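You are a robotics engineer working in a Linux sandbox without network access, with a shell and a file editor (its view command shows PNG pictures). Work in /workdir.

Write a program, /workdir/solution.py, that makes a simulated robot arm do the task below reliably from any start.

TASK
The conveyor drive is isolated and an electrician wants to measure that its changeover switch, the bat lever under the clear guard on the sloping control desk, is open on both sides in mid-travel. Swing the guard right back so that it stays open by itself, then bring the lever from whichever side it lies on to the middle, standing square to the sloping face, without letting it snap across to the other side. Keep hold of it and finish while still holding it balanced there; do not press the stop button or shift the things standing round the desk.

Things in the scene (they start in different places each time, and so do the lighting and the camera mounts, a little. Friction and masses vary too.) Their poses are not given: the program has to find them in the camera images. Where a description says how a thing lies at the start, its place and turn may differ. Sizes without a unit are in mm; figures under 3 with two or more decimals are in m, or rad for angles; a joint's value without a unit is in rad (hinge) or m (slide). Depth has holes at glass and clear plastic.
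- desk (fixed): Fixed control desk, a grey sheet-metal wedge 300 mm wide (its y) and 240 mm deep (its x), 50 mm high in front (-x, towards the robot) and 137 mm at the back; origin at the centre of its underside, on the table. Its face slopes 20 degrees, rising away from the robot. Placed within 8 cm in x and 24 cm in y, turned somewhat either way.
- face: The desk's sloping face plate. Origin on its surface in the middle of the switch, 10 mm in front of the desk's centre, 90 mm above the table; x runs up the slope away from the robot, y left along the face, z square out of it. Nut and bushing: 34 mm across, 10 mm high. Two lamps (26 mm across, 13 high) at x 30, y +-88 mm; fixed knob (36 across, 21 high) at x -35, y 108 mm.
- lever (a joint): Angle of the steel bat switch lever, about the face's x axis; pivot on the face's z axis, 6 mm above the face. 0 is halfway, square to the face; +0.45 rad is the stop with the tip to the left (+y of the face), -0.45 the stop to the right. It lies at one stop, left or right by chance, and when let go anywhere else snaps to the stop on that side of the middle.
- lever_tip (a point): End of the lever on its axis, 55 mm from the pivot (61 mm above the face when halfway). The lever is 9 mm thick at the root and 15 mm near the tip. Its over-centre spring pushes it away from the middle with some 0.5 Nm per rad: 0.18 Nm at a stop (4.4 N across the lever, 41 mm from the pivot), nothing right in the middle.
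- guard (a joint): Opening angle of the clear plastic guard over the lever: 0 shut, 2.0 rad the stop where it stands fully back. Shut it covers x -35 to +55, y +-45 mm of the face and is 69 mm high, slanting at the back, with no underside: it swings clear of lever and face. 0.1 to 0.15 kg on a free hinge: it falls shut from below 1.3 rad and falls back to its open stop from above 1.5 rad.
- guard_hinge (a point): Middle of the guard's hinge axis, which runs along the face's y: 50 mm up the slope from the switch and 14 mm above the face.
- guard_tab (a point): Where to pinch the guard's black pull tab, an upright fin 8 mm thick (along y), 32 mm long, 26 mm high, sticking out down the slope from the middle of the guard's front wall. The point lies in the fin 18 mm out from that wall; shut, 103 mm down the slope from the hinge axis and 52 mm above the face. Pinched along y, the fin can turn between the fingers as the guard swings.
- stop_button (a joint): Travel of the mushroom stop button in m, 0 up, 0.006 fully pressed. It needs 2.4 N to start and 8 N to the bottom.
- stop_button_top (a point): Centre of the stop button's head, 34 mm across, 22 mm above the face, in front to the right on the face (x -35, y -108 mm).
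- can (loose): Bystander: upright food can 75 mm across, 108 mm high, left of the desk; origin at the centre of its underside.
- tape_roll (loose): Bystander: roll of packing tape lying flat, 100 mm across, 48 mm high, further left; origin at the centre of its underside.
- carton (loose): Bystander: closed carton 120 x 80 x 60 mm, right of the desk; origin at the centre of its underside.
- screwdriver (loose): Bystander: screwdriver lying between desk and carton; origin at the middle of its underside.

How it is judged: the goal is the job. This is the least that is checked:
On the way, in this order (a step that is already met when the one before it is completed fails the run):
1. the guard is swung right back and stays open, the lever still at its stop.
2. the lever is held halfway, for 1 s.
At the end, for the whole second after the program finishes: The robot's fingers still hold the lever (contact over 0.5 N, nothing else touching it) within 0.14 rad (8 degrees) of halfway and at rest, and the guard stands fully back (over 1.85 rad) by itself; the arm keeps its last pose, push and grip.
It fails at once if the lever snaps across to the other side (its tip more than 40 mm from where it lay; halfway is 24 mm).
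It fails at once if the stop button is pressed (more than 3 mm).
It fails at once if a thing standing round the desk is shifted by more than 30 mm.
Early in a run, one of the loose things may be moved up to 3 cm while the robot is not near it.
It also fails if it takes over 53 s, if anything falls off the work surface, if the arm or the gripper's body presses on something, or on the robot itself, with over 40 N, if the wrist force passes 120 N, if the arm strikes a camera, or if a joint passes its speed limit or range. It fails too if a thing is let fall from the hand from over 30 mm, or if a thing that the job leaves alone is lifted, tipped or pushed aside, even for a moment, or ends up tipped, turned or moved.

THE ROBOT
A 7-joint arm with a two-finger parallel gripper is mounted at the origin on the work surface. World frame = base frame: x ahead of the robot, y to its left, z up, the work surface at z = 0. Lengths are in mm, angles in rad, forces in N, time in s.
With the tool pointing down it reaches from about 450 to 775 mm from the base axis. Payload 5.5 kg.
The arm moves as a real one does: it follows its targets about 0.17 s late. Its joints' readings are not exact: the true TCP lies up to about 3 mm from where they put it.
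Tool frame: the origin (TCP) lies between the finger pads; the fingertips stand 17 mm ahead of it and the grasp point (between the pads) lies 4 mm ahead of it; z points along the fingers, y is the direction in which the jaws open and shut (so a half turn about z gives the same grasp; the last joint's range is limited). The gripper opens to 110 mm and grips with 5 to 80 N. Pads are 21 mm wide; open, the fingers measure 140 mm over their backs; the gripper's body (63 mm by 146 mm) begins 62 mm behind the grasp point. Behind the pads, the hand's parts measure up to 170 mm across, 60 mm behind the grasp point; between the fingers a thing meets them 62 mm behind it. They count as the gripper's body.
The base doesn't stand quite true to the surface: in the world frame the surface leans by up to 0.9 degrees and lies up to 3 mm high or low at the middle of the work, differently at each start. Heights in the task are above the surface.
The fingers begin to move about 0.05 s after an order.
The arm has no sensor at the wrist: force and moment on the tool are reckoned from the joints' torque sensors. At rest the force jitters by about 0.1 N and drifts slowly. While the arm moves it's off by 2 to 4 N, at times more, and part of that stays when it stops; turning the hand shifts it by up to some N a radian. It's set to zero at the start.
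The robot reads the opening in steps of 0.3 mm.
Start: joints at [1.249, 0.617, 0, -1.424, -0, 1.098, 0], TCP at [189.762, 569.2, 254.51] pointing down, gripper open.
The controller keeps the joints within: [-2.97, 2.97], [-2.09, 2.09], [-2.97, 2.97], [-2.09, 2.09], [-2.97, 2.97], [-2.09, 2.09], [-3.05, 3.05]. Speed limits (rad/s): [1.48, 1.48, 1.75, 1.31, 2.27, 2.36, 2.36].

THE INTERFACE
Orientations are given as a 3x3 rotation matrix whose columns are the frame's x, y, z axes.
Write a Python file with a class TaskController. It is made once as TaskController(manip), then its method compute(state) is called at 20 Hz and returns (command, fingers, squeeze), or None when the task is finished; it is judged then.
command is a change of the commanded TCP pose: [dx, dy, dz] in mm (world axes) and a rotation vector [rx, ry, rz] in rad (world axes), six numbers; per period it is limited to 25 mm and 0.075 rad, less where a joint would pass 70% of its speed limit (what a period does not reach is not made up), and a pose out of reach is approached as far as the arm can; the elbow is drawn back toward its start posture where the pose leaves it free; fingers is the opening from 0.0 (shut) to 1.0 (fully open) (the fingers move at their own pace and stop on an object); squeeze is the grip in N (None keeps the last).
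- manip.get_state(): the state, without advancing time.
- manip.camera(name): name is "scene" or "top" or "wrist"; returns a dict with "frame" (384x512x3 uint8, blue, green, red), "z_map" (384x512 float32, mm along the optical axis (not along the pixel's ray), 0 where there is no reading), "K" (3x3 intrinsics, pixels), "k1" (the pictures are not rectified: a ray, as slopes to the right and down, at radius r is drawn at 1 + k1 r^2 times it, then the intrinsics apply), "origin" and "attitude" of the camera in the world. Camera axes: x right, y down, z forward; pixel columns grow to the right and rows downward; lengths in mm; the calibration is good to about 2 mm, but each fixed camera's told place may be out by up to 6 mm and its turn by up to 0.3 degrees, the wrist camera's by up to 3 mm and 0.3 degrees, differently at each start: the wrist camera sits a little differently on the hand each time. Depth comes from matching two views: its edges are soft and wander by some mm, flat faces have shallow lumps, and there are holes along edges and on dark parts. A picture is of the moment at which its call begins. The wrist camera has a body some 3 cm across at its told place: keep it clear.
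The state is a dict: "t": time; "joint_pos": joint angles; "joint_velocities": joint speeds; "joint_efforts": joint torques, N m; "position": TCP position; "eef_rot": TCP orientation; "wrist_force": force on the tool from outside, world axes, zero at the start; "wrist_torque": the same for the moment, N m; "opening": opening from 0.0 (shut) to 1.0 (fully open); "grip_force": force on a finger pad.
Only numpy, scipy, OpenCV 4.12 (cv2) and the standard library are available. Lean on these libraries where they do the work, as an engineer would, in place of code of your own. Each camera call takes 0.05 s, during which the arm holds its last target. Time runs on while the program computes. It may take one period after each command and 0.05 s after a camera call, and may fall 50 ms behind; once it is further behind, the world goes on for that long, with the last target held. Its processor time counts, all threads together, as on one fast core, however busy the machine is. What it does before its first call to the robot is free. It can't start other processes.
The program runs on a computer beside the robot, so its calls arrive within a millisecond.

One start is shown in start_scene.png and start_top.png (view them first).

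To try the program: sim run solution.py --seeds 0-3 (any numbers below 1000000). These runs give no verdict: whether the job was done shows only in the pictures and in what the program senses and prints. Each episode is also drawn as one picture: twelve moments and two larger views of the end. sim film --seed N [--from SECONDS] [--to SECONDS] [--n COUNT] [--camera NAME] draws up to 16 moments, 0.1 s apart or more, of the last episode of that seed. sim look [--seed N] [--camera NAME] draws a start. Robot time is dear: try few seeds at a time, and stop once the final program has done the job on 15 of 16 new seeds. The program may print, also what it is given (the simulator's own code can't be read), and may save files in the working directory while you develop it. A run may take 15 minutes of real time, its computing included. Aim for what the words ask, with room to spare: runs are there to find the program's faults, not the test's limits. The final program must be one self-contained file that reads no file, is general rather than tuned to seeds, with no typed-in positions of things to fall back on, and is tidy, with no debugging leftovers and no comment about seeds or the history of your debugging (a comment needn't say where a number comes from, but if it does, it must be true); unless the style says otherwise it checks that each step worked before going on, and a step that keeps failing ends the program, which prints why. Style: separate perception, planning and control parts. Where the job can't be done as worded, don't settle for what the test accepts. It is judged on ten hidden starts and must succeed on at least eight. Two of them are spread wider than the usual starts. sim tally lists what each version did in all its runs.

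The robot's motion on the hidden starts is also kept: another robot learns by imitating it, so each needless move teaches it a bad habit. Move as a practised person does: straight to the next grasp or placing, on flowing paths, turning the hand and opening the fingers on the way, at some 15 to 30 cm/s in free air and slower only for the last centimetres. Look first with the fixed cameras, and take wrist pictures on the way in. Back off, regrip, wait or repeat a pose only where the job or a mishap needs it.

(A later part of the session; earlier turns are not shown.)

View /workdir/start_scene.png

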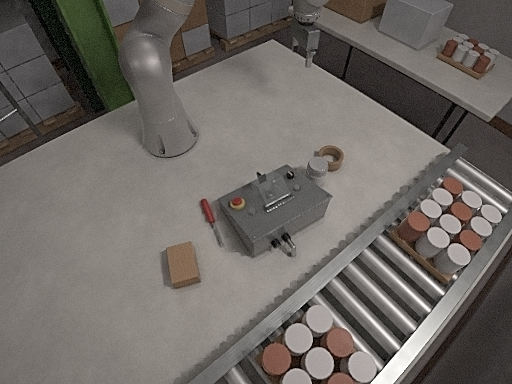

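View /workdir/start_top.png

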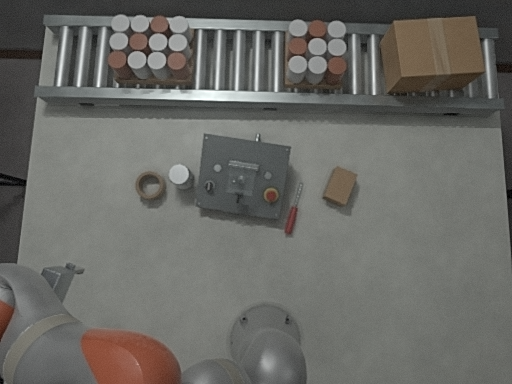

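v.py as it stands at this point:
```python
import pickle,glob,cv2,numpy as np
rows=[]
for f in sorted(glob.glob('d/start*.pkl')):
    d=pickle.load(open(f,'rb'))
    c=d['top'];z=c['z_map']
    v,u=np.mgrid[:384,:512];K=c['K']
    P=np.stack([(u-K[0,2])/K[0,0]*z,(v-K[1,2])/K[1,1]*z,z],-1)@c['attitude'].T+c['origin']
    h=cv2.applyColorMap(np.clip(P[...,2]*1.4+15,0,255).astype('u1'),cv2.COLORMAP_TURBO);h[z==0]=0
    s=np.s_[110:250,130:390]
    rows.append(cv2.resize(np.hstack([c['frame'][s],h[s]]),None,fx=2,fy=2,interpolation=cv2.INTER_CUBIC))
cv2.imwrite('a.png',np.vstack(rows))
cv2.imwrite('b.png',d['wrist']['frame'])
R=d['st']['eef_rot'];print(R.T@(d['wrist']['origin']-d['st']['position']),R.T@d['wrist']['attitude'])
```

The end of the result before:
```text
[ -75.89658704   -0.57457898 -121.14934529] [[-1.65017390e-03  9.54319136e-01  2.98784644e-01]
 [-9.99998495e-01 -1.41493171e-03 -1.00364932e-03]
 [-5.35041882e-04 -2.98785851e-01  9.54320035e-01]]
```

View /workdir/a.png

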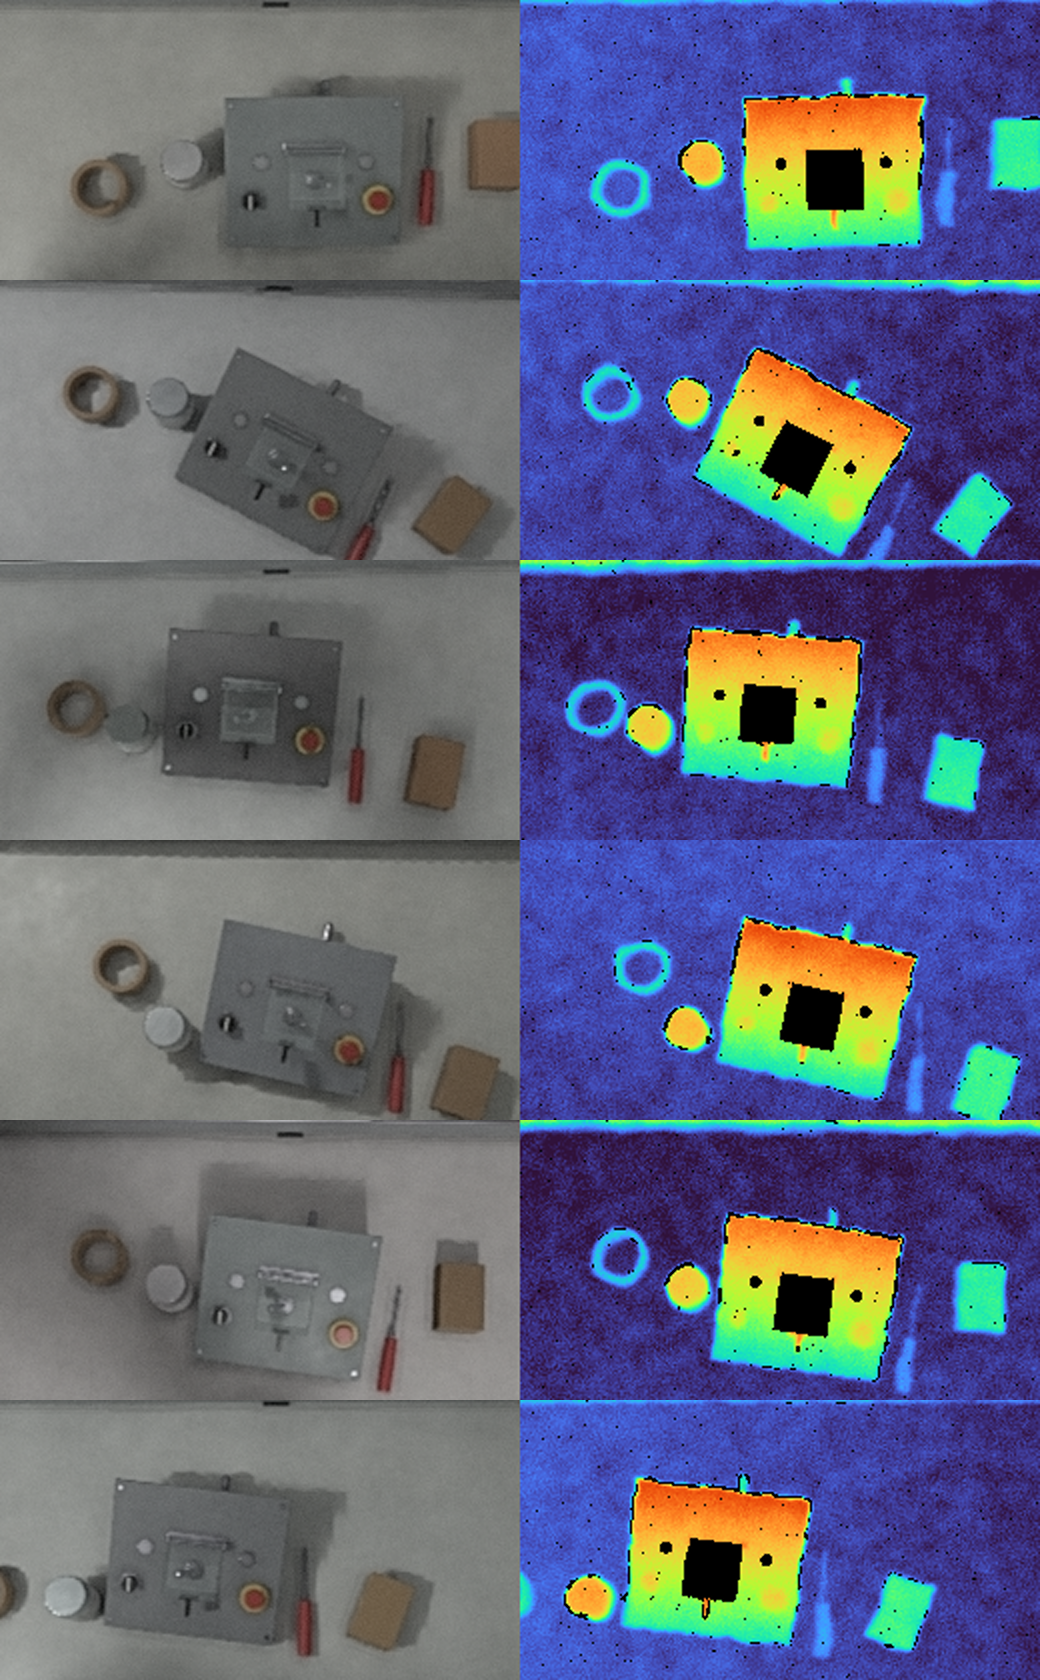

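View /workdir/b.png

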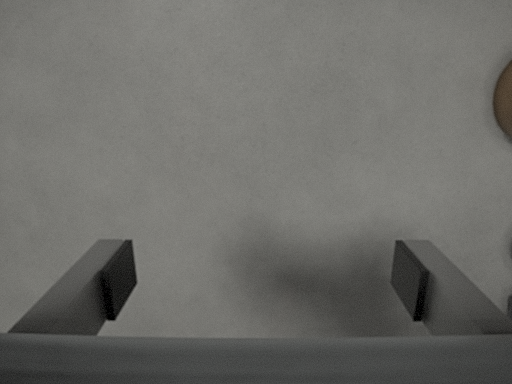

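```bash
cd /workdir; cat > v.py <<'E'
import pickle,glob,cv2,numpy as np
for f in sorted(glob.glob('d/start*.pkl')):
    d=pickle.load(open(f,'rb'))
    c=d['top'];z=c['z_map']
    v,u=np.mgrid[:384,:512];K=c['K']
    P=np.stack([(u-K[0,2])/K[0,0]*z,(v-K[1,2])/K[1,1]*z,z],-1)@c['attitude'].T+c['origin']
    m=((z>0)&(P[...,2]>35)&(P[...,2]<170)&(P[...,0]>300)&(P[...,0]<850)).astype('u1')
    n,l,s,_=cv2.connectedComponentsWithStats(cv2.morphologyEx(m,cv2.MORPH_OPEN,np.ones((5,5))))
    for i in range(1,n):
        if s[i,4]>2000:
            p=P[l==i]; print(f,s[i,4],cv2.minAreaRect(p[:,:2].astype('f4')))
            A=np.c_[p[:,:2],np.ones(len(p))];k=np.ones(len(p),bool)
            for _ in range(5):
                co=np.linalg.lstsq(A[k],p[k,2],rcond=None)[0];r=p[:,2]-A@co;k=abs(r)<6
            print(np.degrees(np.arctan(np.hypot(*co[:2]))),np.degrees(np.arctan2(co[1],co[0])),r[k].std(),k.mean())
E
python3 v.py
```

```text
d/start0_888.pkl 5492 ((522.8936157226562, -60.563232421875), (319.0399475097656, 274.9908447265625), 86.74870300292969)
19.74303458105441 1.6221735133615638 2.481449303611441 0.8623452294246177
d/start0_889.pkl 5164 ((528.3641357421875, -0.7469940185546875), (320.3304443359375, 262.6610412597656), 63.87500762939453)
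20.09075113819891 -24.97820558060864 2.721509442721509 0.84856700232378
d/start0_891.pkl 5151 ((561.99951171875, 67.4293212890625), (307.69683837890625, 254.09628295898438), 83.52680206298828)
19.24797951750659 -4.919286719981307 2.561567314932046 0.8637157833430402
d/start0_892.pkl 5361 ((512.714111328125, -3.460052490234375), (317.7642517089844, 270.0098876953125), 77.90402221679688)
20.660835247991052 -11.075189666937733 2.704362999700411 0.8371572467823167
d/start4_1664.pkl 5211 ((520.7954711914062, 11.609268188476562), (316.84844970703125, 272.9420471191406), 81.93248748779297)
19.10879355375321 -8.831800186313997 2.6127979188454007 0.8530032623296872
d/start4_1667.pkl 5294 ((525.54931640625, 151.77230834960938), (316.1094055175781, 253.8314208984375), 82.8537826538086)
19.883863456062414 -5.451441530945806 2.6019086585314892 0.8449187759727994
```

```bash
cd /workdir; cat > explore.py <<'E'
import pickle,os,numpy as np,cv2
from scipy.spatial.transform import Rotation as Rot
def coarse(c):
    z=c['z_map'];v,u=np.mgrid[:384,:512];K=c['K']
    P=np.stack([(u-K[0,2])/K[0,0]*z,(v-K[1,2])/K[1,1]*z,z],-1)@c['attitude'].T+c['origin']
    m=((z>0)&(P[...,2]>35)&(P[...,2]<170)&(P[...,0]>300)&(P[...,0]<850)).astype('u1')
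    n,l,s,_=cv2.connectedComponentsWithStats(cv2.morphologyEx(m,cv2.MORPH_OPEN,np.ones((5,5))))
    i=max((i for i in range(1,n) if P[l==i][:,0].mean()<700),key=lambda i:s[i,4])
    p=P[l==i];A=np.c_[p[:,:2],np.ones(len(p))];k=np.ones(len(p),bool)
    for _ in range(5):
        co=np.linalg.lstsq(A[k],p[k,2],rcond=None)[0];r=p[:,2]-A@co;k=abs(r)<6
    (cx,cy),_,a=cv2.minAreaRect(p[k,:2].astype('f4'));a=np.radians((a+45)%90-45)
    R=Rot.from_euler('ZY',[a,-np.radians(20)]).as_matrix()
    o=np.array([cx-10*np.cos(a),cy-10*np.sin(a),90]);return o,R,a
class TaskController:
    def __init__(s,m):
        s.m=m;s.g=None;s.log=[];s.pics=[]
    def compute(s,st):
        if s.g is None:
            s.top=s.m.camera('top');s.o,s.R,s.a=coarse(s.top);print(s.o,s.a)
            s.p0=st['position'].copy();s.R0=Rot.from_matrix(st['eef_rot']);s.p=s.p0.copy();s.Rc=s.R0;s.t0=st['t']+.05;s.g=1;s.k=0
        t=st['t']-s.t0+.05;s.k+=1
        s.log.append((st,s.p.copy()))
        g=s.o+s.R@[-57,0,55]+[0,0,120]
        Rg=Rot.from_euler('z',s.a)*Rot.from_matrix(np.diag([-1,1,-1.]))
        sm=lambda x:(lambda x:x**3*(10-15*x+6*x*x))(np.clip(x,0,1))
        u=sm(t/3.5)
        r=np.hypot(*s.p0[:2])*(1-u)+np.hypot(*g[:2])*u;a=np.arctan2(s.p0[1],s.p0[0])*(1-u)+np.arctan2(g[1],g[0])*u
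        p=np.array([r*np.cos(a),r*np.sin(a),s.p0[2]*(1-u)+g[2]*u-70*sm((t-4)/1)])
        R=Rot.from_rotvec((Rg*s.R0.inv()).as_rotvec()*u)*s.R0
        if t>1.8 and s.k%6==0: s.pics.append((st,s.m.camera('wrist')))
        if t>5.8:
            pickle.dump(dict(log=s.log,pics=s.pics,o=s.o,R=s.R,top=s.top),open('/workdir/d/ex_%d_%d.pkl'%(s.o[0],s.o[1]),'wb'));print(st['joint_pos'],st['position']-p);return None
        c=np.r_[p-s.p,(R*s.Rc.inv()).as_rotvec()];s.p=p;s.Rc=R
        return c,1-.65*u,10
E
sim run explore.py --seeds 0-2; ls d pics
```

```text
seed 0: ran (7.15 s)
  peaks (forces smoothed over 0.04 s; joint_speed as a share of its limit): {'wrist_N': 3.73, 'joint_speed': 0.38}
  printed:
    [504.18244273 -58.01110492  90.        ] 0.021293375235945003
    [ 0.09934475  0.43925696 -0.26169113 -2.00477812  0.16805937  0.71783438
     -0.28689007] [-0.25525553  8.21434503  0.12983489]
seed 1: ran (7.15 s)
  peaks (forces smoothed over 0.04 s; joint_speed as a share of its limit): {'wrist_N': 3.26, 'joint_speed': 0.3}
  printed:
    [544.68647506  65.76581786  90.        ] -0.0964961799896041
    [ 0.28623866  0.50651747 -0.16055756 -1.87857035  0.11219443  0.76513498
      0.16097762] [-0.70793281  2.63349634  0.05935493]
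seed 2: ran (7.15 s)
  peaks (forces smoothed over 0.04 s; joint_speed as a share of its limit): {'wrist_N': 3.2, 'joint_speed': 0.29}
  printed:
    [507.87871811   5.6472418   90.        ] -0.4716746577718332
    [ 0.32467763  0.45899945 -0.27985781 -1.97554584  0.18430509  0.73110163
      0.39856776] [-0.54319858  3.36771764  0.0649172 ]
seed 0 drawn, picture: /workdir/pics/film_9_0.png
seed 1 drawn, picture: /workdir/pics/film_9_1.png
seed 2 drawn, picture: /workdir/pics/film_9_2.png
3 run
d:
ex_504_-58.pkl
ex_507_5.pkl
ex_544_65.pkl
start0_888.pkl
start0_889.pkl
start0_891.pkl
start0_892.pkl
start4_1664.pkl
start4_1667.pkl

pics:
film_9_0.png
film_9_1.png
film_9_2.png
```

```bash
cd /workdir; cat > v.py <<'E'
import pickle,glob,cv2,numpy as np
np.set_printoptions(precision=2,suppress=True,linewidth=160)
rows=[]
for f in sorted(glob.glob('d/ex*.pkl')):
    d=pickle.load(open(f,'rb'))
    print(f,[(round(s['t'],2)) for s,c in d['pics']])
    r=[]
    for i in (1,4,-1):
        s,c=d['pics'][i];z=c['z_map']
        h=cv2.applyColorMap(np.clip((z-100)*.9,0,255).astype('u1'),cv2.COLORMAP_TURBO);h[z==0]=0
        r.append(c['frame'])
    rows.append(np.hstack(r+[h]))
for s,p in d['log'][::3]: print(round(s['t'],2),p,s['position']-p,s['wrist_force'],s['opening'])
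cv2.imwrite('a.png',np.vstack(rows))
E
python3 v.py
```

View /workdir/a.png

View /workdir/pics/film_9_0.png

```text
d/ex_504_-58.pkl [2.1, 2.45, 2.8, 3.15, 3.5, 3.85, 4.2, 4.55, 4.9, 5.25, 5.6]
d/ex_507_5.pkl [2.1, 2.45, 2.8, 3.15, 3.5, 3.85, 4.2, 4.55, 4.9, 5.25, 5.6]
d/ex_544_65.pkl [2.1, 2.45, 2.8, 3.15, 3.5, 3.85, 4.2, 4.55, 4.9, 5.25, 5.6]
0.0 [189.76 569.19 254.5 ] [0. 0. 0.] [0. 0. 0.] 1.0005882352941178
0.2 [190.19 568.96 254.49] [-0.39  0.23  0.02] [-0.05 -0.03 -0.18] 1.0005882352941178
0.35 [192.98 567.4  254.43] [-2.59  1.44  0.05] [0.03 0.88 0.11] 0.997737556561086
0.5 [199.85 563.49 254.29] [-6.52  3.72  0.15] [-0.73  1.39  0.33] 0.9920361990950227
0.65 [211.83 556.36 254.03] [-11.69   6.94   0.25] [-0.21  1.7   0.05] 0.9834841628959277
0.8 [229.24 545.3  253.65] [-17.36  11.02   0.37] [-1.54  1.41 -0.48] 0.9663800904977375
0.95 [251.75 529.67 253.13] [-22.77  15.8    0.51] [-1.86  2.8   0.02] 0.9407239819004525
1.1 [278.42 508.95 252.49] [-27.28  21.17   0.66] [-0.64  0.76 -0.62] 0.9122171945701357
1.25 [307.87 482.9  251.74] [-30.42  26.87   0.77] [-0.95  1.2   0.33] 0.8751583710407239
1.4 [338.39 451.59 250.89] [-31.81  32.55   0.86] [-1.05  0.17  0.26] 0.832398190045249
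1.55 [368.21 415.52 249.97] [-31.3   37.74   0.96] [-0.88  1.8  -0.1 ] 0.7867873303167421
1.7 [395.68 375.67 249.  ] [-29.04  41.96   1.01] [-1.55  0.53 -0.08] 0.7354751131221721
1.85 [419.5  333.38 248.02] [-25.36  44.81   1.04] [-1.76  0.96 -0.27] 0.6841628959276018
2.0 [438.84 290.29 247.04] [-20.75  45.95   1.03] [-1.81  0.62  0.9 ] 0.6328506787330317
2.2 [453.42 248.12 246.1 ] [-10.92  32.86   0.77] [-0.93 -3.03 -0.8 ] 0.5758371040723982
2.35 [465.91 196.15 244.95] [-11.36  48.07   1.05] [-1.64  0.92 -0.82] 0.5188235294117647
2.55 [470.96 162.1  244.2 ] [-4.47 29.75  0.69] [-2.65 -1.66  0.14] 0.47036199095022624
2.7 [473.69 125.04 243.37] [-3.08 36.54  0.82] [-4.03  1.1  -0.21] 0.43045248868778285
2.9 [473.97 104.1  242.9 ] [-0.83 19.74  0.48] [-5.26 -0.33 -0.38] 0.39624434389140273
3.05 [473.43  85.27 242.47] [-0.16 20.32  0.47] [-3.51  0.9   0.22] 0.37343891402714935
3.25 [472.97  77.34 242.29] [-0.28  9.5   0.23] [-3.58  0.55 -0.8 ] 0.359185520361991
3.4 [472.68  73.13 242.2 ] [-0.38  7.04  0.17] [-5.39  1.07  0.59] 0.3506334841628959
3.6 [472.65  72.74 242.19] [-0.65  3.31  0.09] [-3.58  2.41 -0.6 ] 0.3506334841628959
3.75 [472.65  72.74 242.19] [-0.69  2.76  0.07] [-3.74  2.61 -1.11] 0.3506334841628959
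3.95 [472.65  72.74 242.19] [-0.7   2.65  0.06] [-3.94  2.82 -1.01] 0.3506334841628959
4.1 [472.65  72.74 242.11] [-0.7   2.64  0.14] [-4.14  2.88 -1.22] 0.3506334841628959
4.3 [472.65  72.74 238.13] [-0.68  2.64  3.17] [-4.66  2.71 -0.56] 0.3506334841628959
4.45 [472.65  72.74 219.97] [-0.53  2.66 15.29] [-4.93  0.28  0.36] 0.3506334841628959
4.65 [472.65  72.74 200.67] [-0.65  2.66 14.56] [-5.25  0.28  0.02] 0.3506334841628959
4.8 [472.65  72.74 179.43] [-0.47  2.7  19.07] [-3.61  1.57  0.53] 0.3506334841628959
5.0 [472.65  72.74 172.79] [-0.72  2.63  6.07] [-5.12 -0.2  -0.5 ] 0.3506334841628959
5.15 [472.65  72.74 172.19] [-0.74  2.62  1.64] [-4.23  1.44  1.36] 0.3506334841628959
5.35 [472.65  72.74 172.19] [-0.71  2.65  0.21] [-4.34  1.78  1.65] 0.3506334841628959
5.5 [472.65  72.74 172.19] [-0.71  2.66  0.09] [-4.42  1.59  1.94] 0.3506334841628959
5.7 [472.65  72.74 172.19] [-0.7   2.65  0.06] [-4.46  1.65  1.88] 0.3506334841628959
5.85 [472.65  72.74 172.19] [-0.71  2.63  0.06] [-4.53  1.66  1.97] 0.3506334841628959
```

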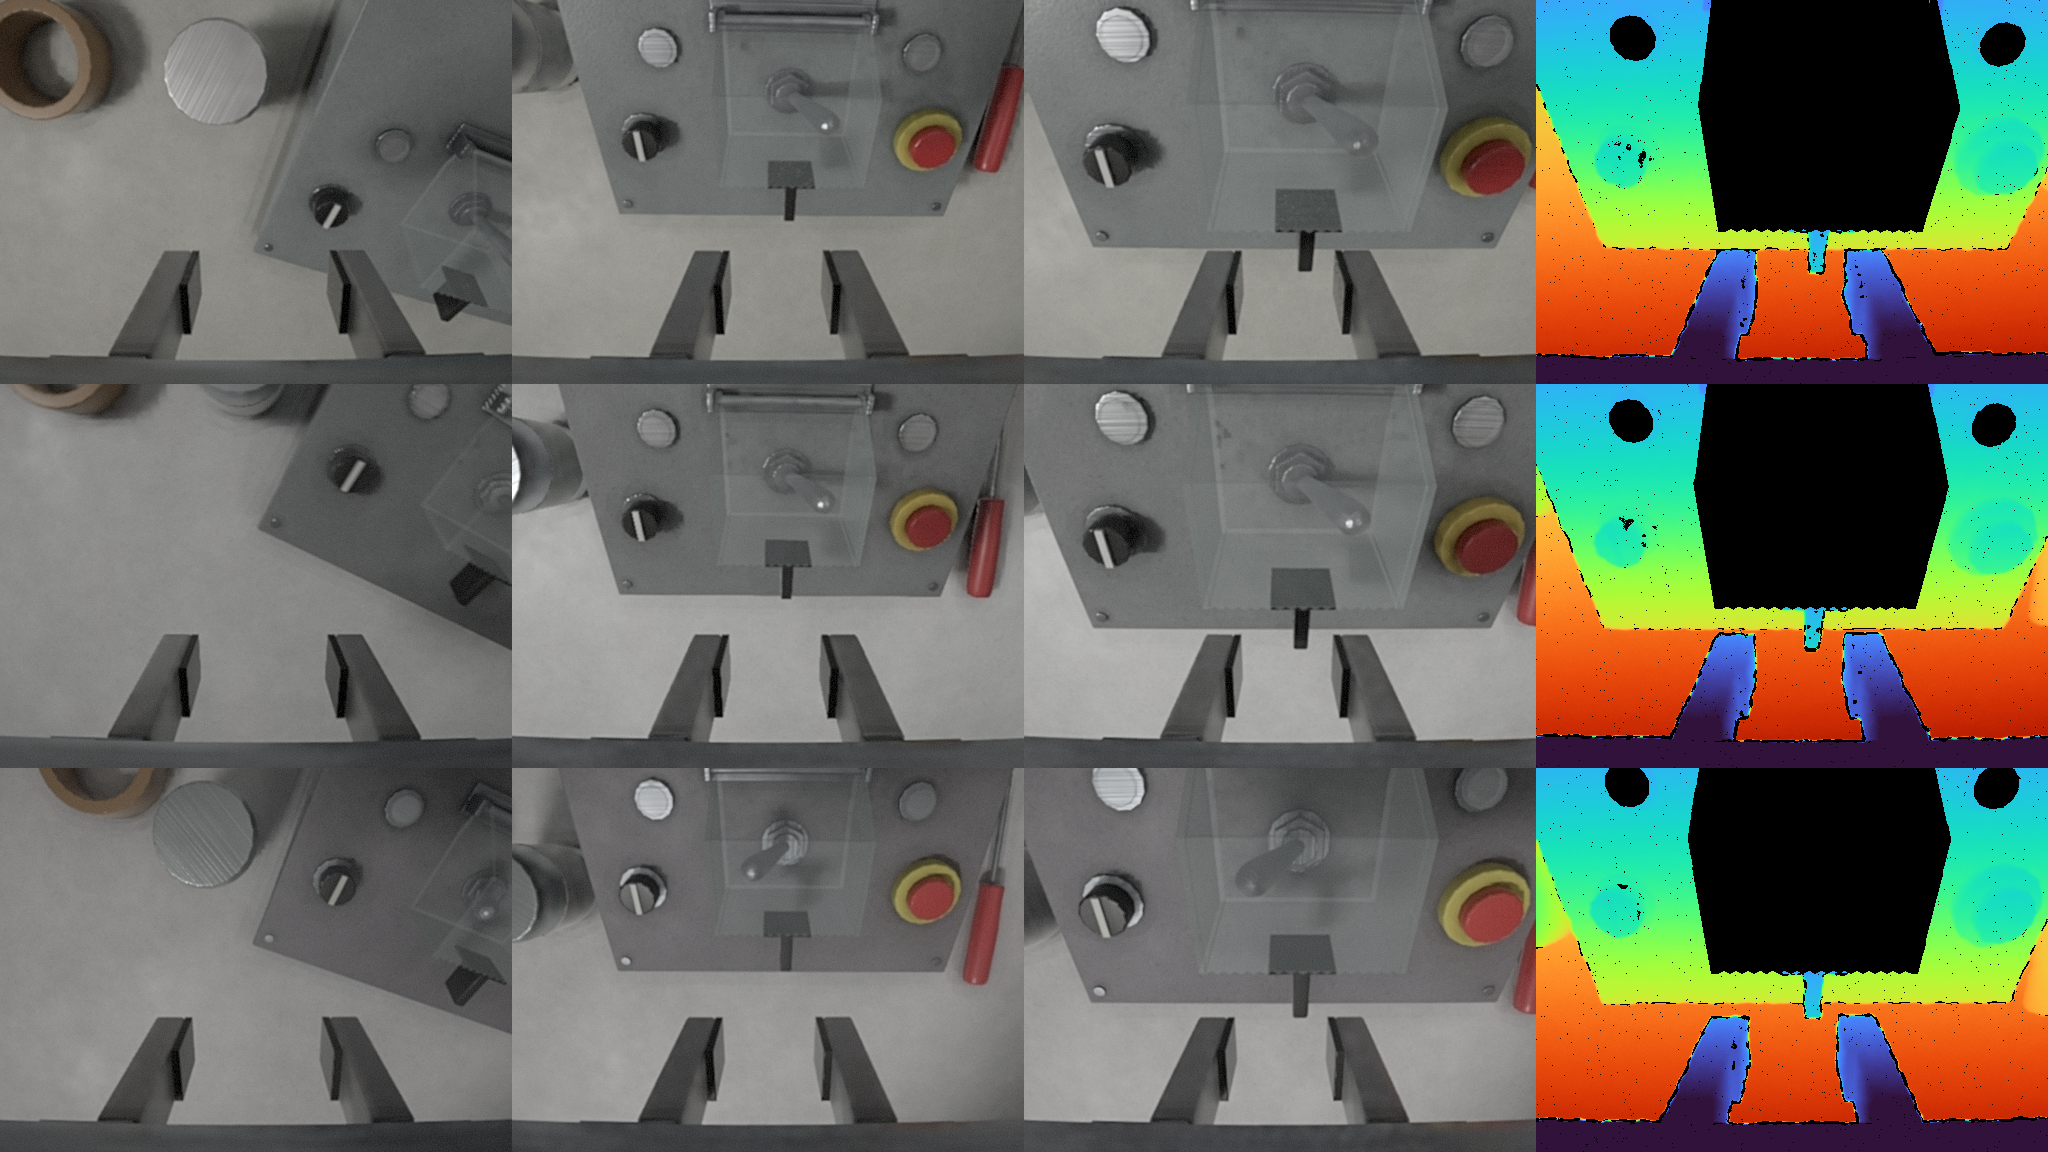

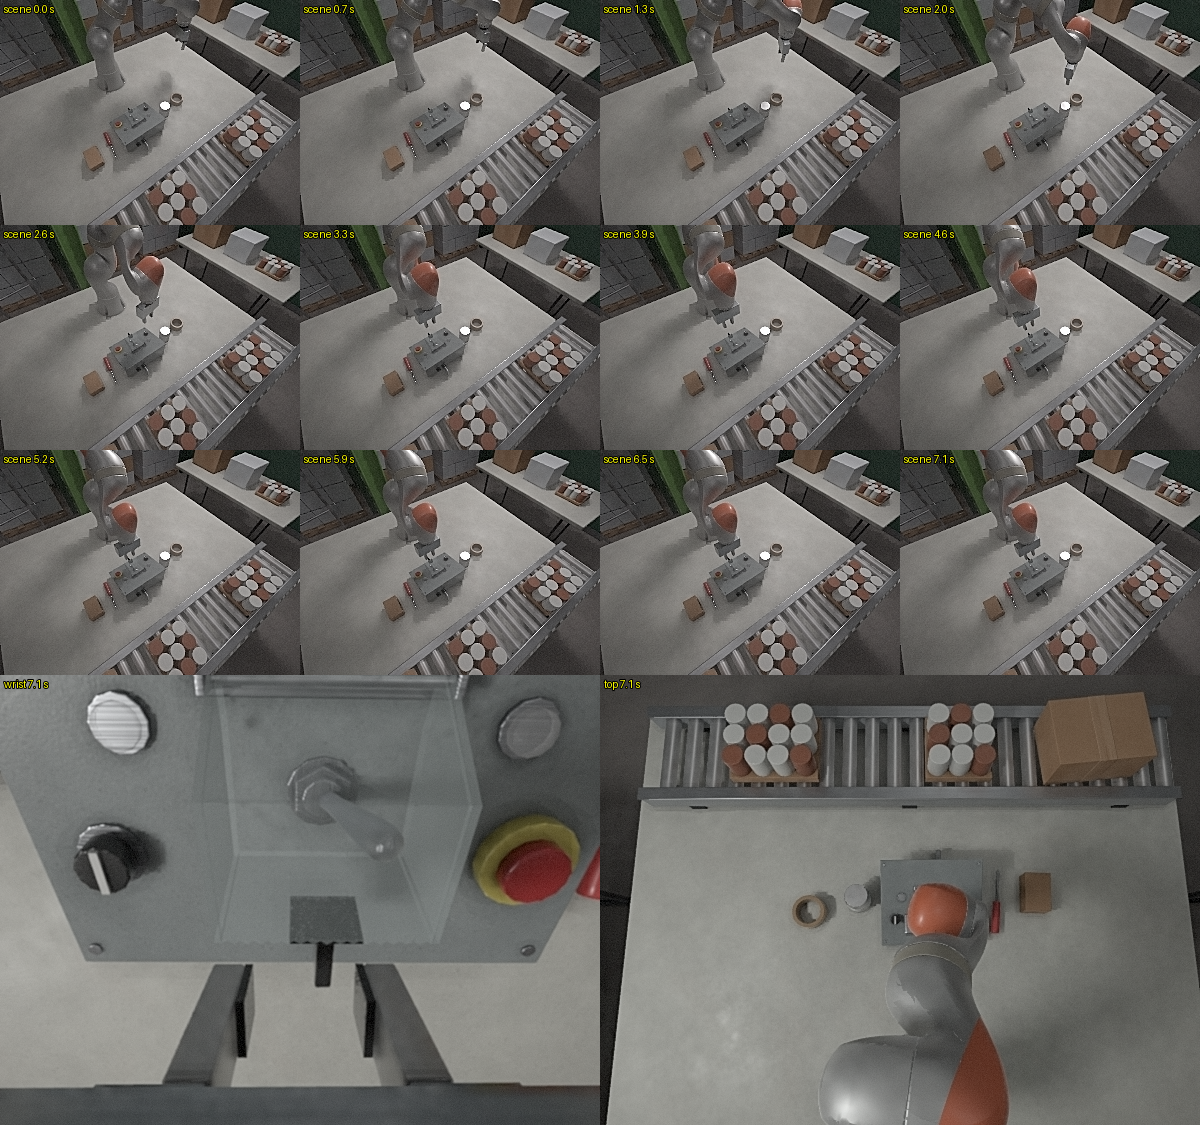

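```bash
cd /workdir; cat > v.py <<'E'
import pickle,glob,cv2,numpy as np
np.set_printoptions(precision=2,suppress=True,linewidth=160)
def proj(c,P):
    q=(P-c['origin'])@c['attitude'];s=q[:,:2]/q[:,2:];s=s*(1+c['k1']*(s**2).sum(1,keepdims=True));return s*np.diag(c['K'])[:2]+c['K'][:2,2]
rows=[]
for f in sorted(glob.glob('d/start*.pkl')):
    d=pickle.load(open(f,'rb'));c=d['wrist'];st=d['st']
    im=cv2.resize(np.clip(c['frame']*1.6,0,255).astype('u1'),None,fx=4,fy=4,interpolation=cv2.INTER_CUBIC)
    P=np.array([[x,y,z] for x in(-10.5,10.5) for y in(-55,55) for z in (17,-9)])
    for p in proj(c,P@st['eef_rot'].T+st['position']): cv2.circle(im,tuple(np.round(p*4+1.5).astype(int)),2,(0,0,255),-1)
    rows.append(np.hstack([im[880:1360,280:680],im[880:1360,1440:1840]]))
cv2.imwrite('a.png',np.vstack([np.hstack(rows[i:i+2]) for i in (0,2,4)]))
E
python3 v.py
```

View /workdir/a.png

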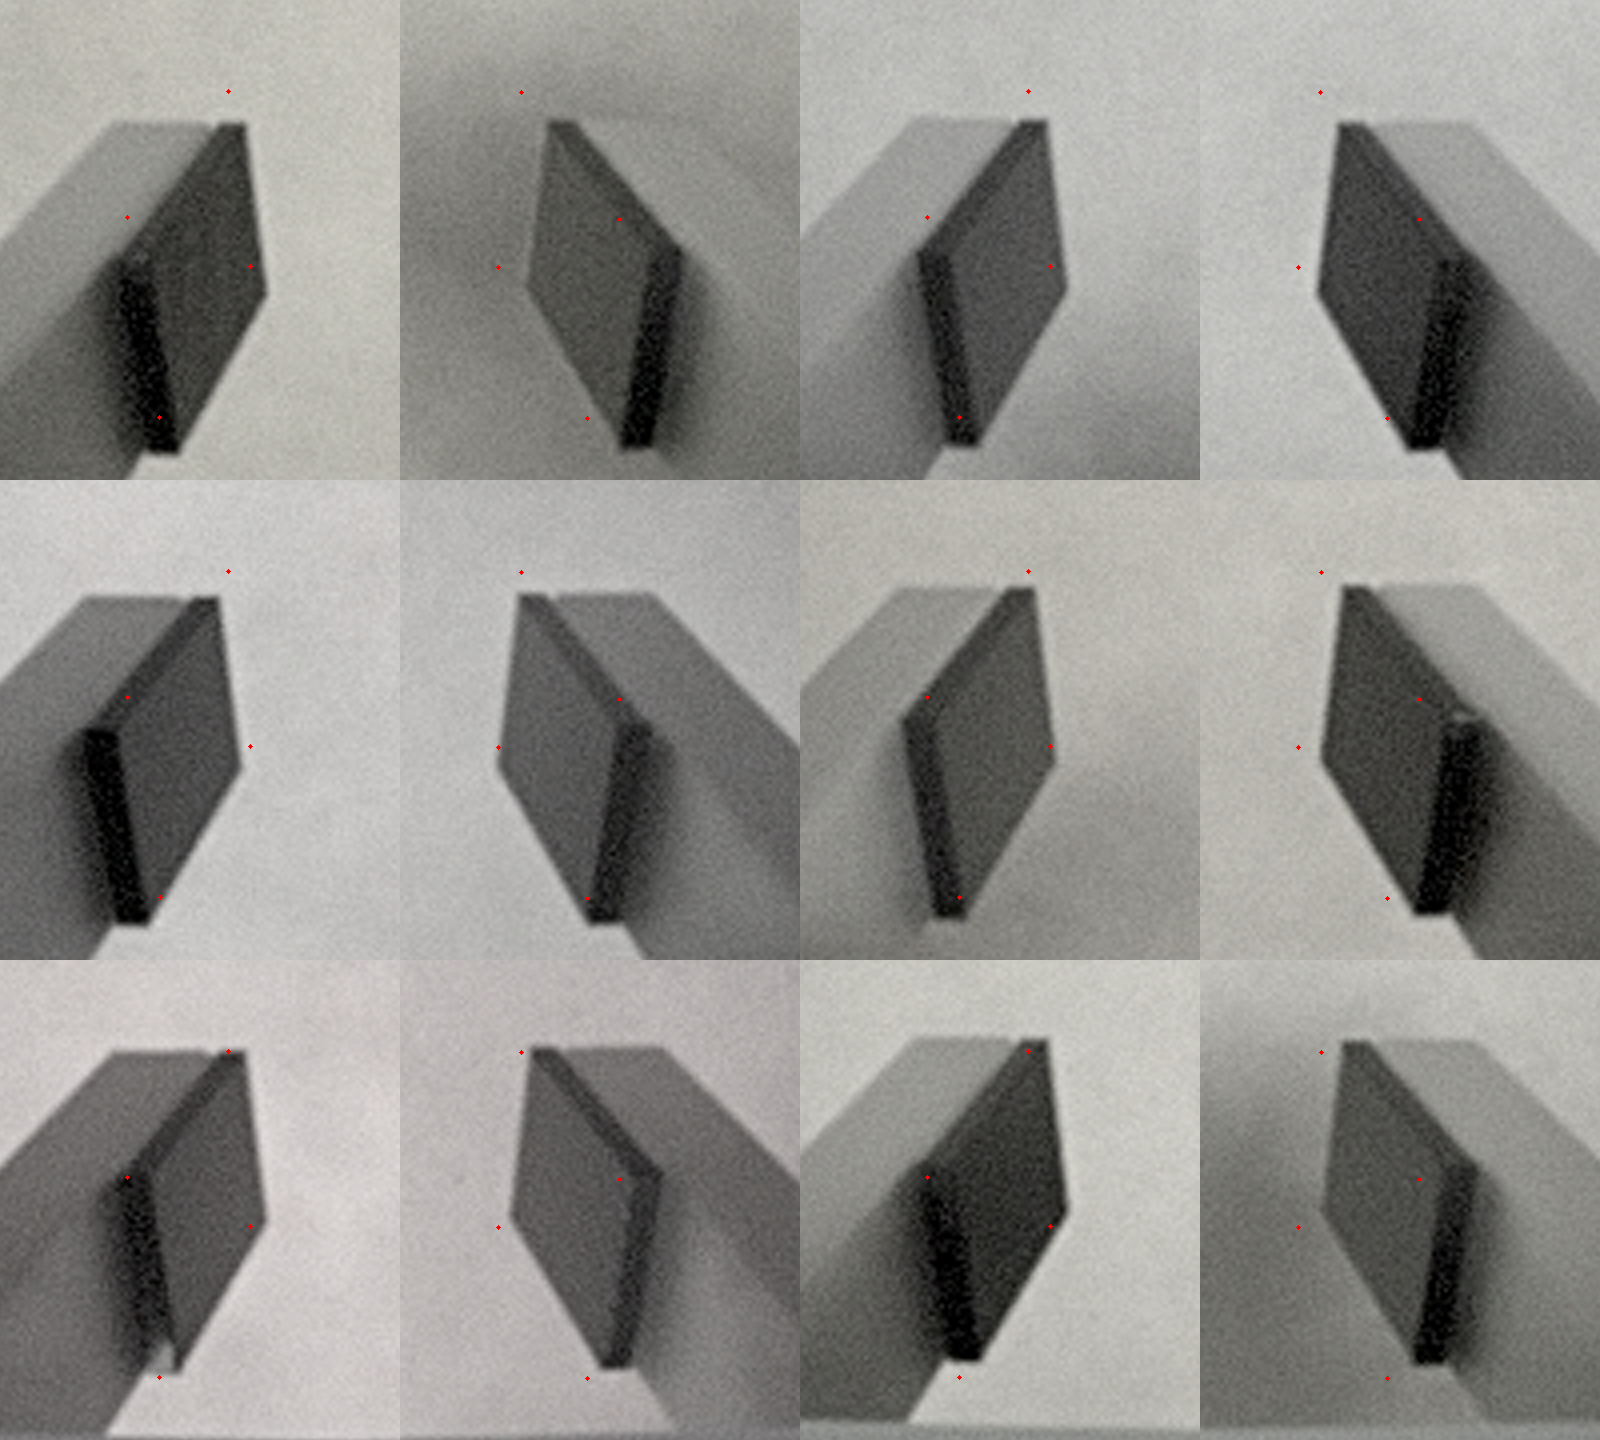

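```bash
cd /workdir; cat > p_head.py <<'E'
"""Open the guard of a changeover switch and hold its lever in mid-travel.

Perception finds the desk's face, planning turns that into timed tool paths, and control
follows them and checks each step.  Lengths are in mm, angles in rad, forces in N.
"""
from collections import namedtuple

import cv2
import numpy as np
from scipy.ndimage import map_coordinates
from scipy.optimize import least_squares
from scipy.spatial.transform import Rotation

cv2.setNumThreads(1)

# The desk.  Points are in the face frame: x up the slope, y to the left, z out of the face.
SLOPE = np.radians(20.0)
DESK_DEPTH, DESK_WIDTH = 240.0, 300.0
SWITCH_AHEAD = 10.0                 # the switch lies this far in front of the desk's centre
GUARD_FRONT, GUARD_HALF_WIDTH, GUARD_HEIGHT = -35.0, 45.0, 69.0
HINGE = np.array([50.0, 0.0, 14.0])
TAB_THICKNESS, LEVER_THICKNESS = 8.0, 15.0

# The robot.
PERIOD = 0.05
JAW_TRAVEL = 110.0
GRASP_AHEAD = 4.0                   # from the TCP to the grasp point
PAD_HALF_WIDTH, PAD_TIP, PAD_HEEL, PAD_THICKNESS = 10.5, 17.0, -9.0, 3.0
SHOULDER = np.array([0.0, 0.0, 360.0])
WRIST_TO_TCP = 267.0
LEAST_REACH = 418.0                 # shoulder to wrist, a little short of the elbow's limit


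class StepFailed(Exception):
    """A step did not give the expected result."""


class Pose(namedtuple("Pose", "origin axes")):
    """A frame in the world: its origin and its axes as the columns of a matrix."""

    def to_world(self, points):
        return np.asarray(points) @ self.axes.T + self.origin

    def to_local(self, points):
        return (np.asarray(points) - self.origin) @ self.axes


# --------------------------------------------------------------------------- perception

class View:
    """One picture and its camera model; `shift` corrects the camera's told place."""

    def __init__(self, shot, shift=0.0):
        self.frame, self.depth = shot["frame"], shot["z_map"]
        self.pose = Pose(np.asarray(shot["origin"]) + shift, np.asarray(shot["attitude"]))
        self.focal, self.centre = np.diag(shot["K"])[:2], np.asarray(shot["K"])[:2, 2]
        self.k1 = shot["k1"]

    def project(self, points):
        local = self.pose.to_local(points)
        slopes = local[..., :2] / local[..., 2:]
        drawn = slopes * (1 + self.k1 * (slopes ** 2).sum(-1, keepdims=True))
        return drawn * self.focal + self.centre

    def rays(self, pixels):
        """World directions through (column, row) pixels, scaled to unit depth."""
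        slopes = drawn = (pixels - self.centre) / self.focal
        for _ in range(4):
            slopes = drawn / (1 + self.k1 * (slopes ** 2).sum(-1, keepdims=True))
        return np.concatenate([slopes, np.ones_like(slopes[..., :1])], -1) @ self.pose.axes.T

    def cloud(self, stride):
        """World points of every stride-th pixel, and which of them have a reading."""
        rows, cols = np.mgrid[:self.depth.shape[0]:stride, :self.depth.shape[1]:stride]
        depth = self.depth[rows, cols]
        return self.pose.origin + self.rays(np.dstack([cols, rows])) * depth[..., None], depth > 0

    def on_level(self, pixels, face, height):
        """Face-frame x, y at which the pixels' rays cross a level above the face."""
        eye, rays = face.to_local(self.pose.origin), self.rays(pixels) @ face.axes
        return eye[:2] + rays[:, :2] * (height - eye[2]) / rays[:, 2:]

    def depth_at(self, points):
        """Depth readings where world points are drawn; NaN outside the picture."""
        pixels = self.project(points)
        return map_coordinates(self.depth, pixels.T[::-1], order=0, cval=np.nan)


def fit_plane(points, tolerance):
    """Robust plane through points: a point on it, its upward normal and the inliers."""
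    inliers = np.ones(len(points), bool)
    for band in tolerance * np.array([4.0, 2.0, 1.4, 1.0, 1.0]):
        if inliers.sum() < 50:
            raise StepFailed("no flat face in the depth picture")
        centre = points[inliers].mean(0)
        normal = np.linalg.eigh(np.cov(points[inliers].T))[1][:, 0]
        inliers = np.abs((points - centre) @ normal) < band
    return centre, normal * np.sign(normal[2]), inliers


def axes_from(normal, left):
    """Face axes from the face's normal and a rough direction of its y."""
    up_slope = np.cross(left, normal)
    up_slope /= np.linalg.norm(up_slope)
    return np.column_stack([up_slope, np.cross(normal, up_slope), normal])


def find_desk(view):
    """The face frame, to within a centimetre or so, from a fixed camera's depth."""
    points, valid = view.cloud(2)
    raised = valid & (points[..., 2] > 35) & (points[..., 2] < 150)
    # Keep only ground that slopes like the face, which parts it from its neighbours.
    smooth = cv2.blur(points * raised[..., None], (5, 5))
    smooth /= np.maximum(cv2.blur(raised.astype(float), (5, 5)), 1e-6)[..., None]
    normals = np.cross(np.gradient(smooth, axis=0), np.gradient(smooth, axis=1))
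    tilt = np.arctan2(np.hypot(normals[..., 0], normals[..., 1]), np.abs(normals[..., 2]))
    sloping = (raised & (np.abs(tilt - SLOPE) < 0.15)).astype(np.uint8)
    count, labels, stats, _ = cv2.connectedComponentsWithStats(sloping, connectivity=4)
    for label in 1 + np.argsort(-stats[1:count, cv2.CC_STAT_AREA])[:5]:
        try:
            centre, normal, _ = fit_plane(points[labels == label], 5.0)
        except StepFailed:
            continue
        on_plane = (raised & (np.abs((points - centre) @ normal) < 7)).astype(np.uint8)
        on_plane = cv2.morphologyEx(on_plane, cv2.MORPH_OPEN, np.ones((3, 3)))
        parts = cv2.connectedComponents(on_plane, connectivity=4)[1]
        shared = parts[(labels == label) & (parts > 0)]
        if abs(np.arccos(normal[2]) - SLOPE) > 0.08 or not len(shared):
            continue
        plate = points[parts == np.bincount(shared).argmax()]
        middle, size, turn = cv2.minAreaRect(plate[:, :2].astype(np.float32))
        if np.abs(np.sort(size) - [DESK_DEPTH, DESK_WIDTH]).max() > 40:
            continue
        centre, normal, _ = fit_plane(plate, 5.0)
        heading = np.arctan2(-normal[1], -normal[0])
        heading += (np.radians(turn) - heading + np.pi / 4) % (np.pi / 2) - np.pi / 4
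        axes = Rotation.from_euler("ZY", [heading, -SLOPE]).as_matrix()
        xy = middle - SWITCH_AHEAD * np.array([np.cos(heading), np.sin(heading)])
        return Pose(np.append(xy, centre[2] - (xy - centre[:2]) @ normal[:2] / normal[2]), axes)
    raise StepFailed("the desk's sloping face is not to be seen")


def find_wrist_camera_offset(view, tool, gap):
    """Error of the wrist camera's told place, in tool axes, from the dark pads' outlines."""
    share = np.linspace(0.15, 0.85, 12)[:, None]
    inner, outer = [], []
    for side in (-1, 1):
        near, far = side * gap / 2, side * (gap / 2 + PAD_THICKNESS)
        corners = np.array([[-PAD_HALF_WIDTH, far, PAD_TIP], [-PAD_HALF_WIDTH, near, PAD_TIP],
                            [PAD_HALF_WIDTH, near, PAD_TIP], [PAD_HALF_WIDTH, near, PAD_HEEL],
                            [PAD_HALF_WIDTH, far, PAD_HEEL]])
        drawn = view.project(tool.to_world(corners))
        for k in range(len(corners) - 1):
            along = drawn[k + 1] - drawn[k]
            across = np.array([along[1], -along[0]]) / np.linalg.norm(along)
            across *= np.sign(across @ (drawn[k] - drawn.mean(0)))
            inner.append(corners[k] + share * (corners[k + 1] - corners[k]))
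            outer.append(np.tile(across, (len(share), 1)))
    outline, outward = np.vstack(inner), np.vstack(outer)
    grey = cv2.GaussianBlur(view.frame.astype(np.float32).mean(2), (0, 0), 0.7)
    grey /= cv2.blur(grey, (15, 15)) + 1
    offset = np.zeros(3)
    for step, half in ((1.0, 4), (0.4, 2), (0.12, 2)):
        grid = offset + step * np.mgrid[(slice(-half, half + 1),) * 3].reshape(3, -1).T
        pixels = view.project(tool.to_world(outline - grid[:, None]))
        light, dark = (map_coordinates(grey, (pixels + s * outward).T[::-1], order=1)
                       for s in (1, -1))
        contrast = (light - dark).mean(0)
        offset = grid[contrast.argmax()]
    if contrast.max() < 0.12:
        raise StepFailed("the finger pads do not stand out in the wrist picture")
    return offset


def refine_face(view, guess):
    """The face frame from a wrist picture of the shut guard.

    Depth gives the plane of the face.  The clear guard leaves a hole in the depth, whose
    outline follows the front and side edges of its roof.
    """
    points, valid = view.cloud(4)
    x, y, z = np.moveaxis(guess.to_local(points), -1, 0)
    plate = valid & (np.abs(x - 5) < 105) & (np.abs(y) < 130) & (np.abs(z) < 18)
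    centre, normal, _ = fit_plane(points[plate], 1.5)
    face = Pose(guess.origin - normal * ((guess.origin - centre) @ normal),
                axes_from(normal, guess.axes[:, 1]))

    holes = cv2.morphologyEx((view.depth == 0).astype(np.uint8), cv2.MORPH_OPEN, np.ones((5, 5)))
    roof = tuple(view.project(face.to_world([-10.0, 0.0, GUARD_HEIGHT])))
    outlines = [c for c in cv2.findContours(holes, cv2.RETR_EXTERNAL, cv2.CHAIN_APPROX_NONE)[0]
                if cv2.pointPolygonTest(c, roof, False) > 0]
    if not outlines:
        raise StepFailed("the shut guard is not in the wrist picture")
    pixels = outlines[0][:, 0].astype(float)
    pixels = pixels[((pixels > 2) & (pixels < np.array(holes.shape[::-1]) - 3)).all(1)]
    rim = view.on_level(pixels, face, GUARD_HEIGHT)

    def in_roof(fit):
        cos, sin = np.cos(fit[2]), np.sin(fit[2])
        return ((rim - fit[:2]) @ np.array([[cos, -sin], [sin, cos]])).T

    def misfit(fit, front, sides):
        x, y = in_roof(fit)
        return np.concatenate([x[front] - GUARD_FRONT, np.abs(y[sides]) - GUARD_HALF_WIDTH])

    fit = np.zeros(3)
    for band in (20.0, 8.0, 3.0):
        x, y = in_roof(fit)
        front = (np.abs(x - GUARD_FRONT) < band) & (np.abs(y) < GUARD_HALF_WIDTH - band)
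        sides = (np.abs(np.abs(y) - GUARD_HALF_WIDTH) < band) & (x > GUARD_FRONT + band) & (x < 5)
        if min(front.sum(), (sides & (y > 0)).sum(), (sides & (y < 0)).sum()) < 10:
            raise StepFailed("too little of the guard's outline is in the wrist picture")
        result = least_squares(misfit, fit, loss="soft_l1", f_scale=0.5, args=(front, sides))
        fit = result.x
    if np.median(np.abs(result.fun)) > 1.2:
        raise StepFailed("the outline in the wrist picture does not fit the guard")
    return Pose(face.to_world([fit[0], fit[1], 0.0]),
                face.axes @ Rotation.from_euler("z", fit[2]).as_matrix())
E
cat > v.py <<'E'
import pickle,glob,time
from p_head import *
import p_head
np.set_printoptions(precision=2,suppress=True,linewidth=160)
def ang(f): return np.degrees(Rotation.from_matrix(f.axes).as_euler('ZYX'))
for f in sorted(glob.glob('d/start*.pkl')):
    d=pickle.load(open(f,'rb'));st=d['st'];t=time.process_time()
    F=find_desk(View(d['top']));t1=time.process_time()
    o=find_wrist_camera_offset(View(d['wrist']),Pose(st['position'],st['eef_rot']),110)
    print(F.origin,ang(F),o,t1-t,time.process_time()-t1, find_desk(View(d['top2'])).origin)
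    try: F=find_desk(View(d['scene']));print('  scene',F.origin,ang(F))
    except StepFailed as e: print(e)
for f in sorted(glob.glob('d/ex*.pkl')):
    d=pickle.load(open(f,'rb'));G=find_desk(View(d['top']));print(G.origin,ang(G))
    for s,c in d['pics']:
        t=time.process_time()
        try:
            v=View(c);F=refine_face(v,G);t=time.process_time()-t
            holes = cv2.morphologyEx((v.depth == 0).astype(np.uint8), cv2.MORPH_OPEN, np.ones((5, 5)))
            n,l,ss,ce=cv2.connectedComponentsWithStats(holes)
            L=[v.on_level(ce[i:i+1],F,10)[0] for i in range(1,n) if 300<ss[i,4]<5000]
            print(round(s['t'],2),s['position'],F.origin,ang(F),round(t,3),L,find_wrist_camera_offset(v,Pose(s['position'],s['eef_rot']),110*s['opening']))
        except StepFailed as e: print(e)
E
OMP_NUM_THREADS=1 python3 v.py
```

```text
[503.83 -56.48  92.69] [  1.68 -20.     0.  ] [-2.    2.4   2.64] 0.015526563999999965 0.015925784 [505.1  -56.8   93.06]
  scene [498.05 -60.52  98.84] [  0.6 -20.    0. ]
[509.93   5.04  88.7 ] [-27.86 -20.     0.  ] [-2.6   1.88  1.24] 0.010188576000000005 0.013874584999999995 [507.54   4.54  88.09]
  scene [502.73   8.03  85.21] [-26.69 -20.     0.  ]
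[545.96  64.82  85.7 ] [ -6.05 -20.     0.  ] [-1.48 -0.6   2.04] 0.010404636000000023 0.013046164999999998 [545.29  67.61  85.52]
  scene [553.51  54.54  88.17] [ -7.31 -20.     0.  ]
[487.28   2.73  90.71] [-12.31 -20.     0.  ] [-0.12  1.48  2.76] 0.00924002700000004 0.012920865000000004 [488.76   2.37  91.24]
  scene [489.03   5.81  82.36] [-11.65 -20.     0.  ]
[496.39   9.78  86.38] [ -6.8 -20.    0. ] [ 0.12  1.48 -1.  ] 0.009658667000000065 0.013200104999999906 [496.34  11.11  86.69]
  scene [495.17  11.6   92.14] [ -8.06 -20.     0.  ]
[509.39 147.26  93.16] [ -7.89 -20.     0.  ] [ 1.64  2.12 -0.08] 0.009032497000000084 0.012342584999999962 [510.97 147.45  94.03]
  scene [517.68 147.51  89.32] [ -9.31 -20.     0.  ]
[502.82 -59.74  92.07] [ -0.31 -20.     0.  ]
the shut guard is not in the wrist picture
too little of the guard's outline is in the wrist picture
too little of the guard's outline is in the wrist picture
3.15 [439.73 -30.77 242.78] [501.51 -60.39  93.91] [  0.1  -20.08   1.08] 0.007 [array([28.97, 87.9 ]), array([ 29.85, -86.23])] [-2.6   2.4   1.64]
3.5 [432.47 -49.2  242.37] [501.55 -60.2   94.19] [  0.31 -20.08   1.01] 0.006 [array([29.4 , 87.56]), array([ 29.5 , -86.77])] [-2.6   2.4   1.64]
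3.85 [431.59 -51.31 242.32] [501.53 -60.19  94.22] [  0.22 -20.14   1.05] 0.007 [array([29.23, 87.53]), array([ 29.57, -86.83])] [-2.6   2.4   1.52]
4.2 [431.58 -51.32 242.2 ] [501.5  -60.19  94.23] [  0.21 -20.07   1.04] 0.007 [array([29.23, 87.53]), array([ 29.57, -86.81])] [-2.6   2.4   1.52]
4.55 [431.73 -51.34 225.89] [501.22 -60.33  94.02] [  0.56 -20.09   0.91] 0.007 [array([29.79, 87.23]), array([ 29.31, -86.96])] [-2.6   2.4   1.64]
4.9 [431.66 -51.33 186.64] [500.99 -60.91  93.86] [  0.34 -20.08   0.96] 0.007 [array([29.76, 87.21]), array([ 29.68, -86.57])] [-2.6   2.4   1.52]
5.25 [431.55 -51.36 172.82] [501.03 -61.09  93.96] [  0.23 -20.1    0.96] 0.007 [array([29.59, 87.1 ]), array([ 30.  , -86.57])] [-2.88  2.4   1.24]
5.6 [431.59 -51.37 172.34] [501.09 -61.17  93.98] [  0.31 -20.15   0.92] 0.007 [array([29.66, 87.01]), array([ 29.8 , -86.53])] [-2.88  2.4   1.24]
[508.76   4.79  88.47] [-27.69 -20.     0.  ]
the shut guard is not in the wrist picture
the shut guard is not in the wrist picture
too little of the guard's outline is in the wrist picture
3.15 [446.34  60.68 242.71] [502.11   2.58  89.89] [-27.13 -19.87   0.82] 0.007 [array([29.44, 87.63]), array([ 29.49, -86.55])] [-3.6   1.88 -0.2 ]
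3.5 [443.28  43.83 242.33] [502.35   2.78  89.98] [-26.98 -19.89   0.77] 0.008 [array([29.66, 87.34]), array([ 29.17, -86.93])] [-3.    1.88  0.6 ]
3.85 [442.87  41.92 242.25] [502.2    2.95  89.9 ] [-26.98 -19.85   0.76] 0.008 [array([29.76, 87.35]), array([ 29.24, -87.  ])] [-3.    1.84  0.6 ]
4.2 [442.89  41.89 242.15] [502.27   2.9   89.92] [-27.04 -19.87   0.79] 0.008 [array([29.57, 87.39]), array([ 29.21, -86.97])] [-3.12  1.88  0.48]
4.55 [443.02  41.95 225.82] [502.01   2.83  89.74] [-27.01 -19.88   0.76] 0.008 [array([29.77, 87.14]), array([ 29.48, -86.97])] [-3.    1.88  0.6 ]
4.9 [442.95  41.95 186.58] [501.99   2.42  89.69] [-27.16 -19.86   0.76] 0.007 [array([29.6 , 87.18]), array([ 29.72, -86.67])] [-3.    1.84  0.6 ]
5.25 [442.85  41.9  172.77] [502.06   2.41  89.81] [-27.04 -19.91   0.72] 0.008 [array([29.77, 86.9 ]), array([ 29.52, -86.61])] [-3.36  1.88  0.04]
5.6 [442.87  41.89 172.27] [502.01   2.31  89.75] [-27.22 -19.9    0.78] 0.008 [array([29.61, 87.07]), array([ 29.83, -86.56])] [-3.36  1.76  0.04]
[545.61  66.56  85.83] [ -6.37 -20.    -0.  ]
the shut guard is not in the wrist picture
too little of the guard's outline is in the wrist picture
2.8 [472.44 140.12 243.74] [550.53  61.1   91.16] [ -6.06 -19.41   0.37] 0.009 [array([28.99, 87.2 ]), array([ 28.67, -82.13])] [-2.6  -0.6   0.52]
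3.15 [473.01  94.35 242.7 ] [550.82  59.82  91.42] [ -6.08 -19.28   0.4 ] 0.015 [array([28.48, 87.81]), array([ 30.25, -86.27])] [-2.6  -0.6   0.52]
3.5 [472.08  77.32 242.29] [551.03  60.08  91.63] [ -5.62 -19.33   0.27] 0.014 [array([29.25, 87.24]), array([ 29.48, -86.78])] [-2.48 -0.6   0.64]
3.85 [471.95  75.4  242.25] [550.98  60.05  91.61] [ -5.73 -19.3    0.3 ] 0.013 [array([29.1 , 87.27]), array([ 29.63, -86.71])] [-2.6  -0.6   0.52]
4.2 [471.96  75.38 242.14] [551.03  60.08  91.62] [ -5.66 -19.28   0.28] 0.011 [array([29.1 , 87.19]), array([ 29.44, -86.79])] [-2.6  -0.6   0.52]
4.55 [472.09  75.39 225.8 ] [550.85  59.9   91.4 ] [ -5.6  -19.24   0.24] 0.013 [array([29.13, 87.09]), array([ 29.48, -86.88])] [-2.6  -0.6   0.52]
4.9 [472.    75.41 186.55] [550.81  59.49  91.34] [ -5.57 -19.3    0.23] 0.016 [array([29.31, 86.81]), array([ 29.36, -86.63])] [-2.48 -0.6   0.64]
5.25 [471.93  75.37 172.75] [551.01  59.35  91.45] [ -5.53 -19.35   0.19] 0.017 [array([28.74, 86.87]), array([ 28.86, -86.63])] [-2.6  -0.6   0.52]
5.6 [471.95  75.37 172.26] [550.83  59.34  91.38] [ -5.56 -19.29   0.19] 0.016 [array([28.86, 86.91]), array([ 29.  , -86.58])] [-2.6  -0.6   0.52]
```

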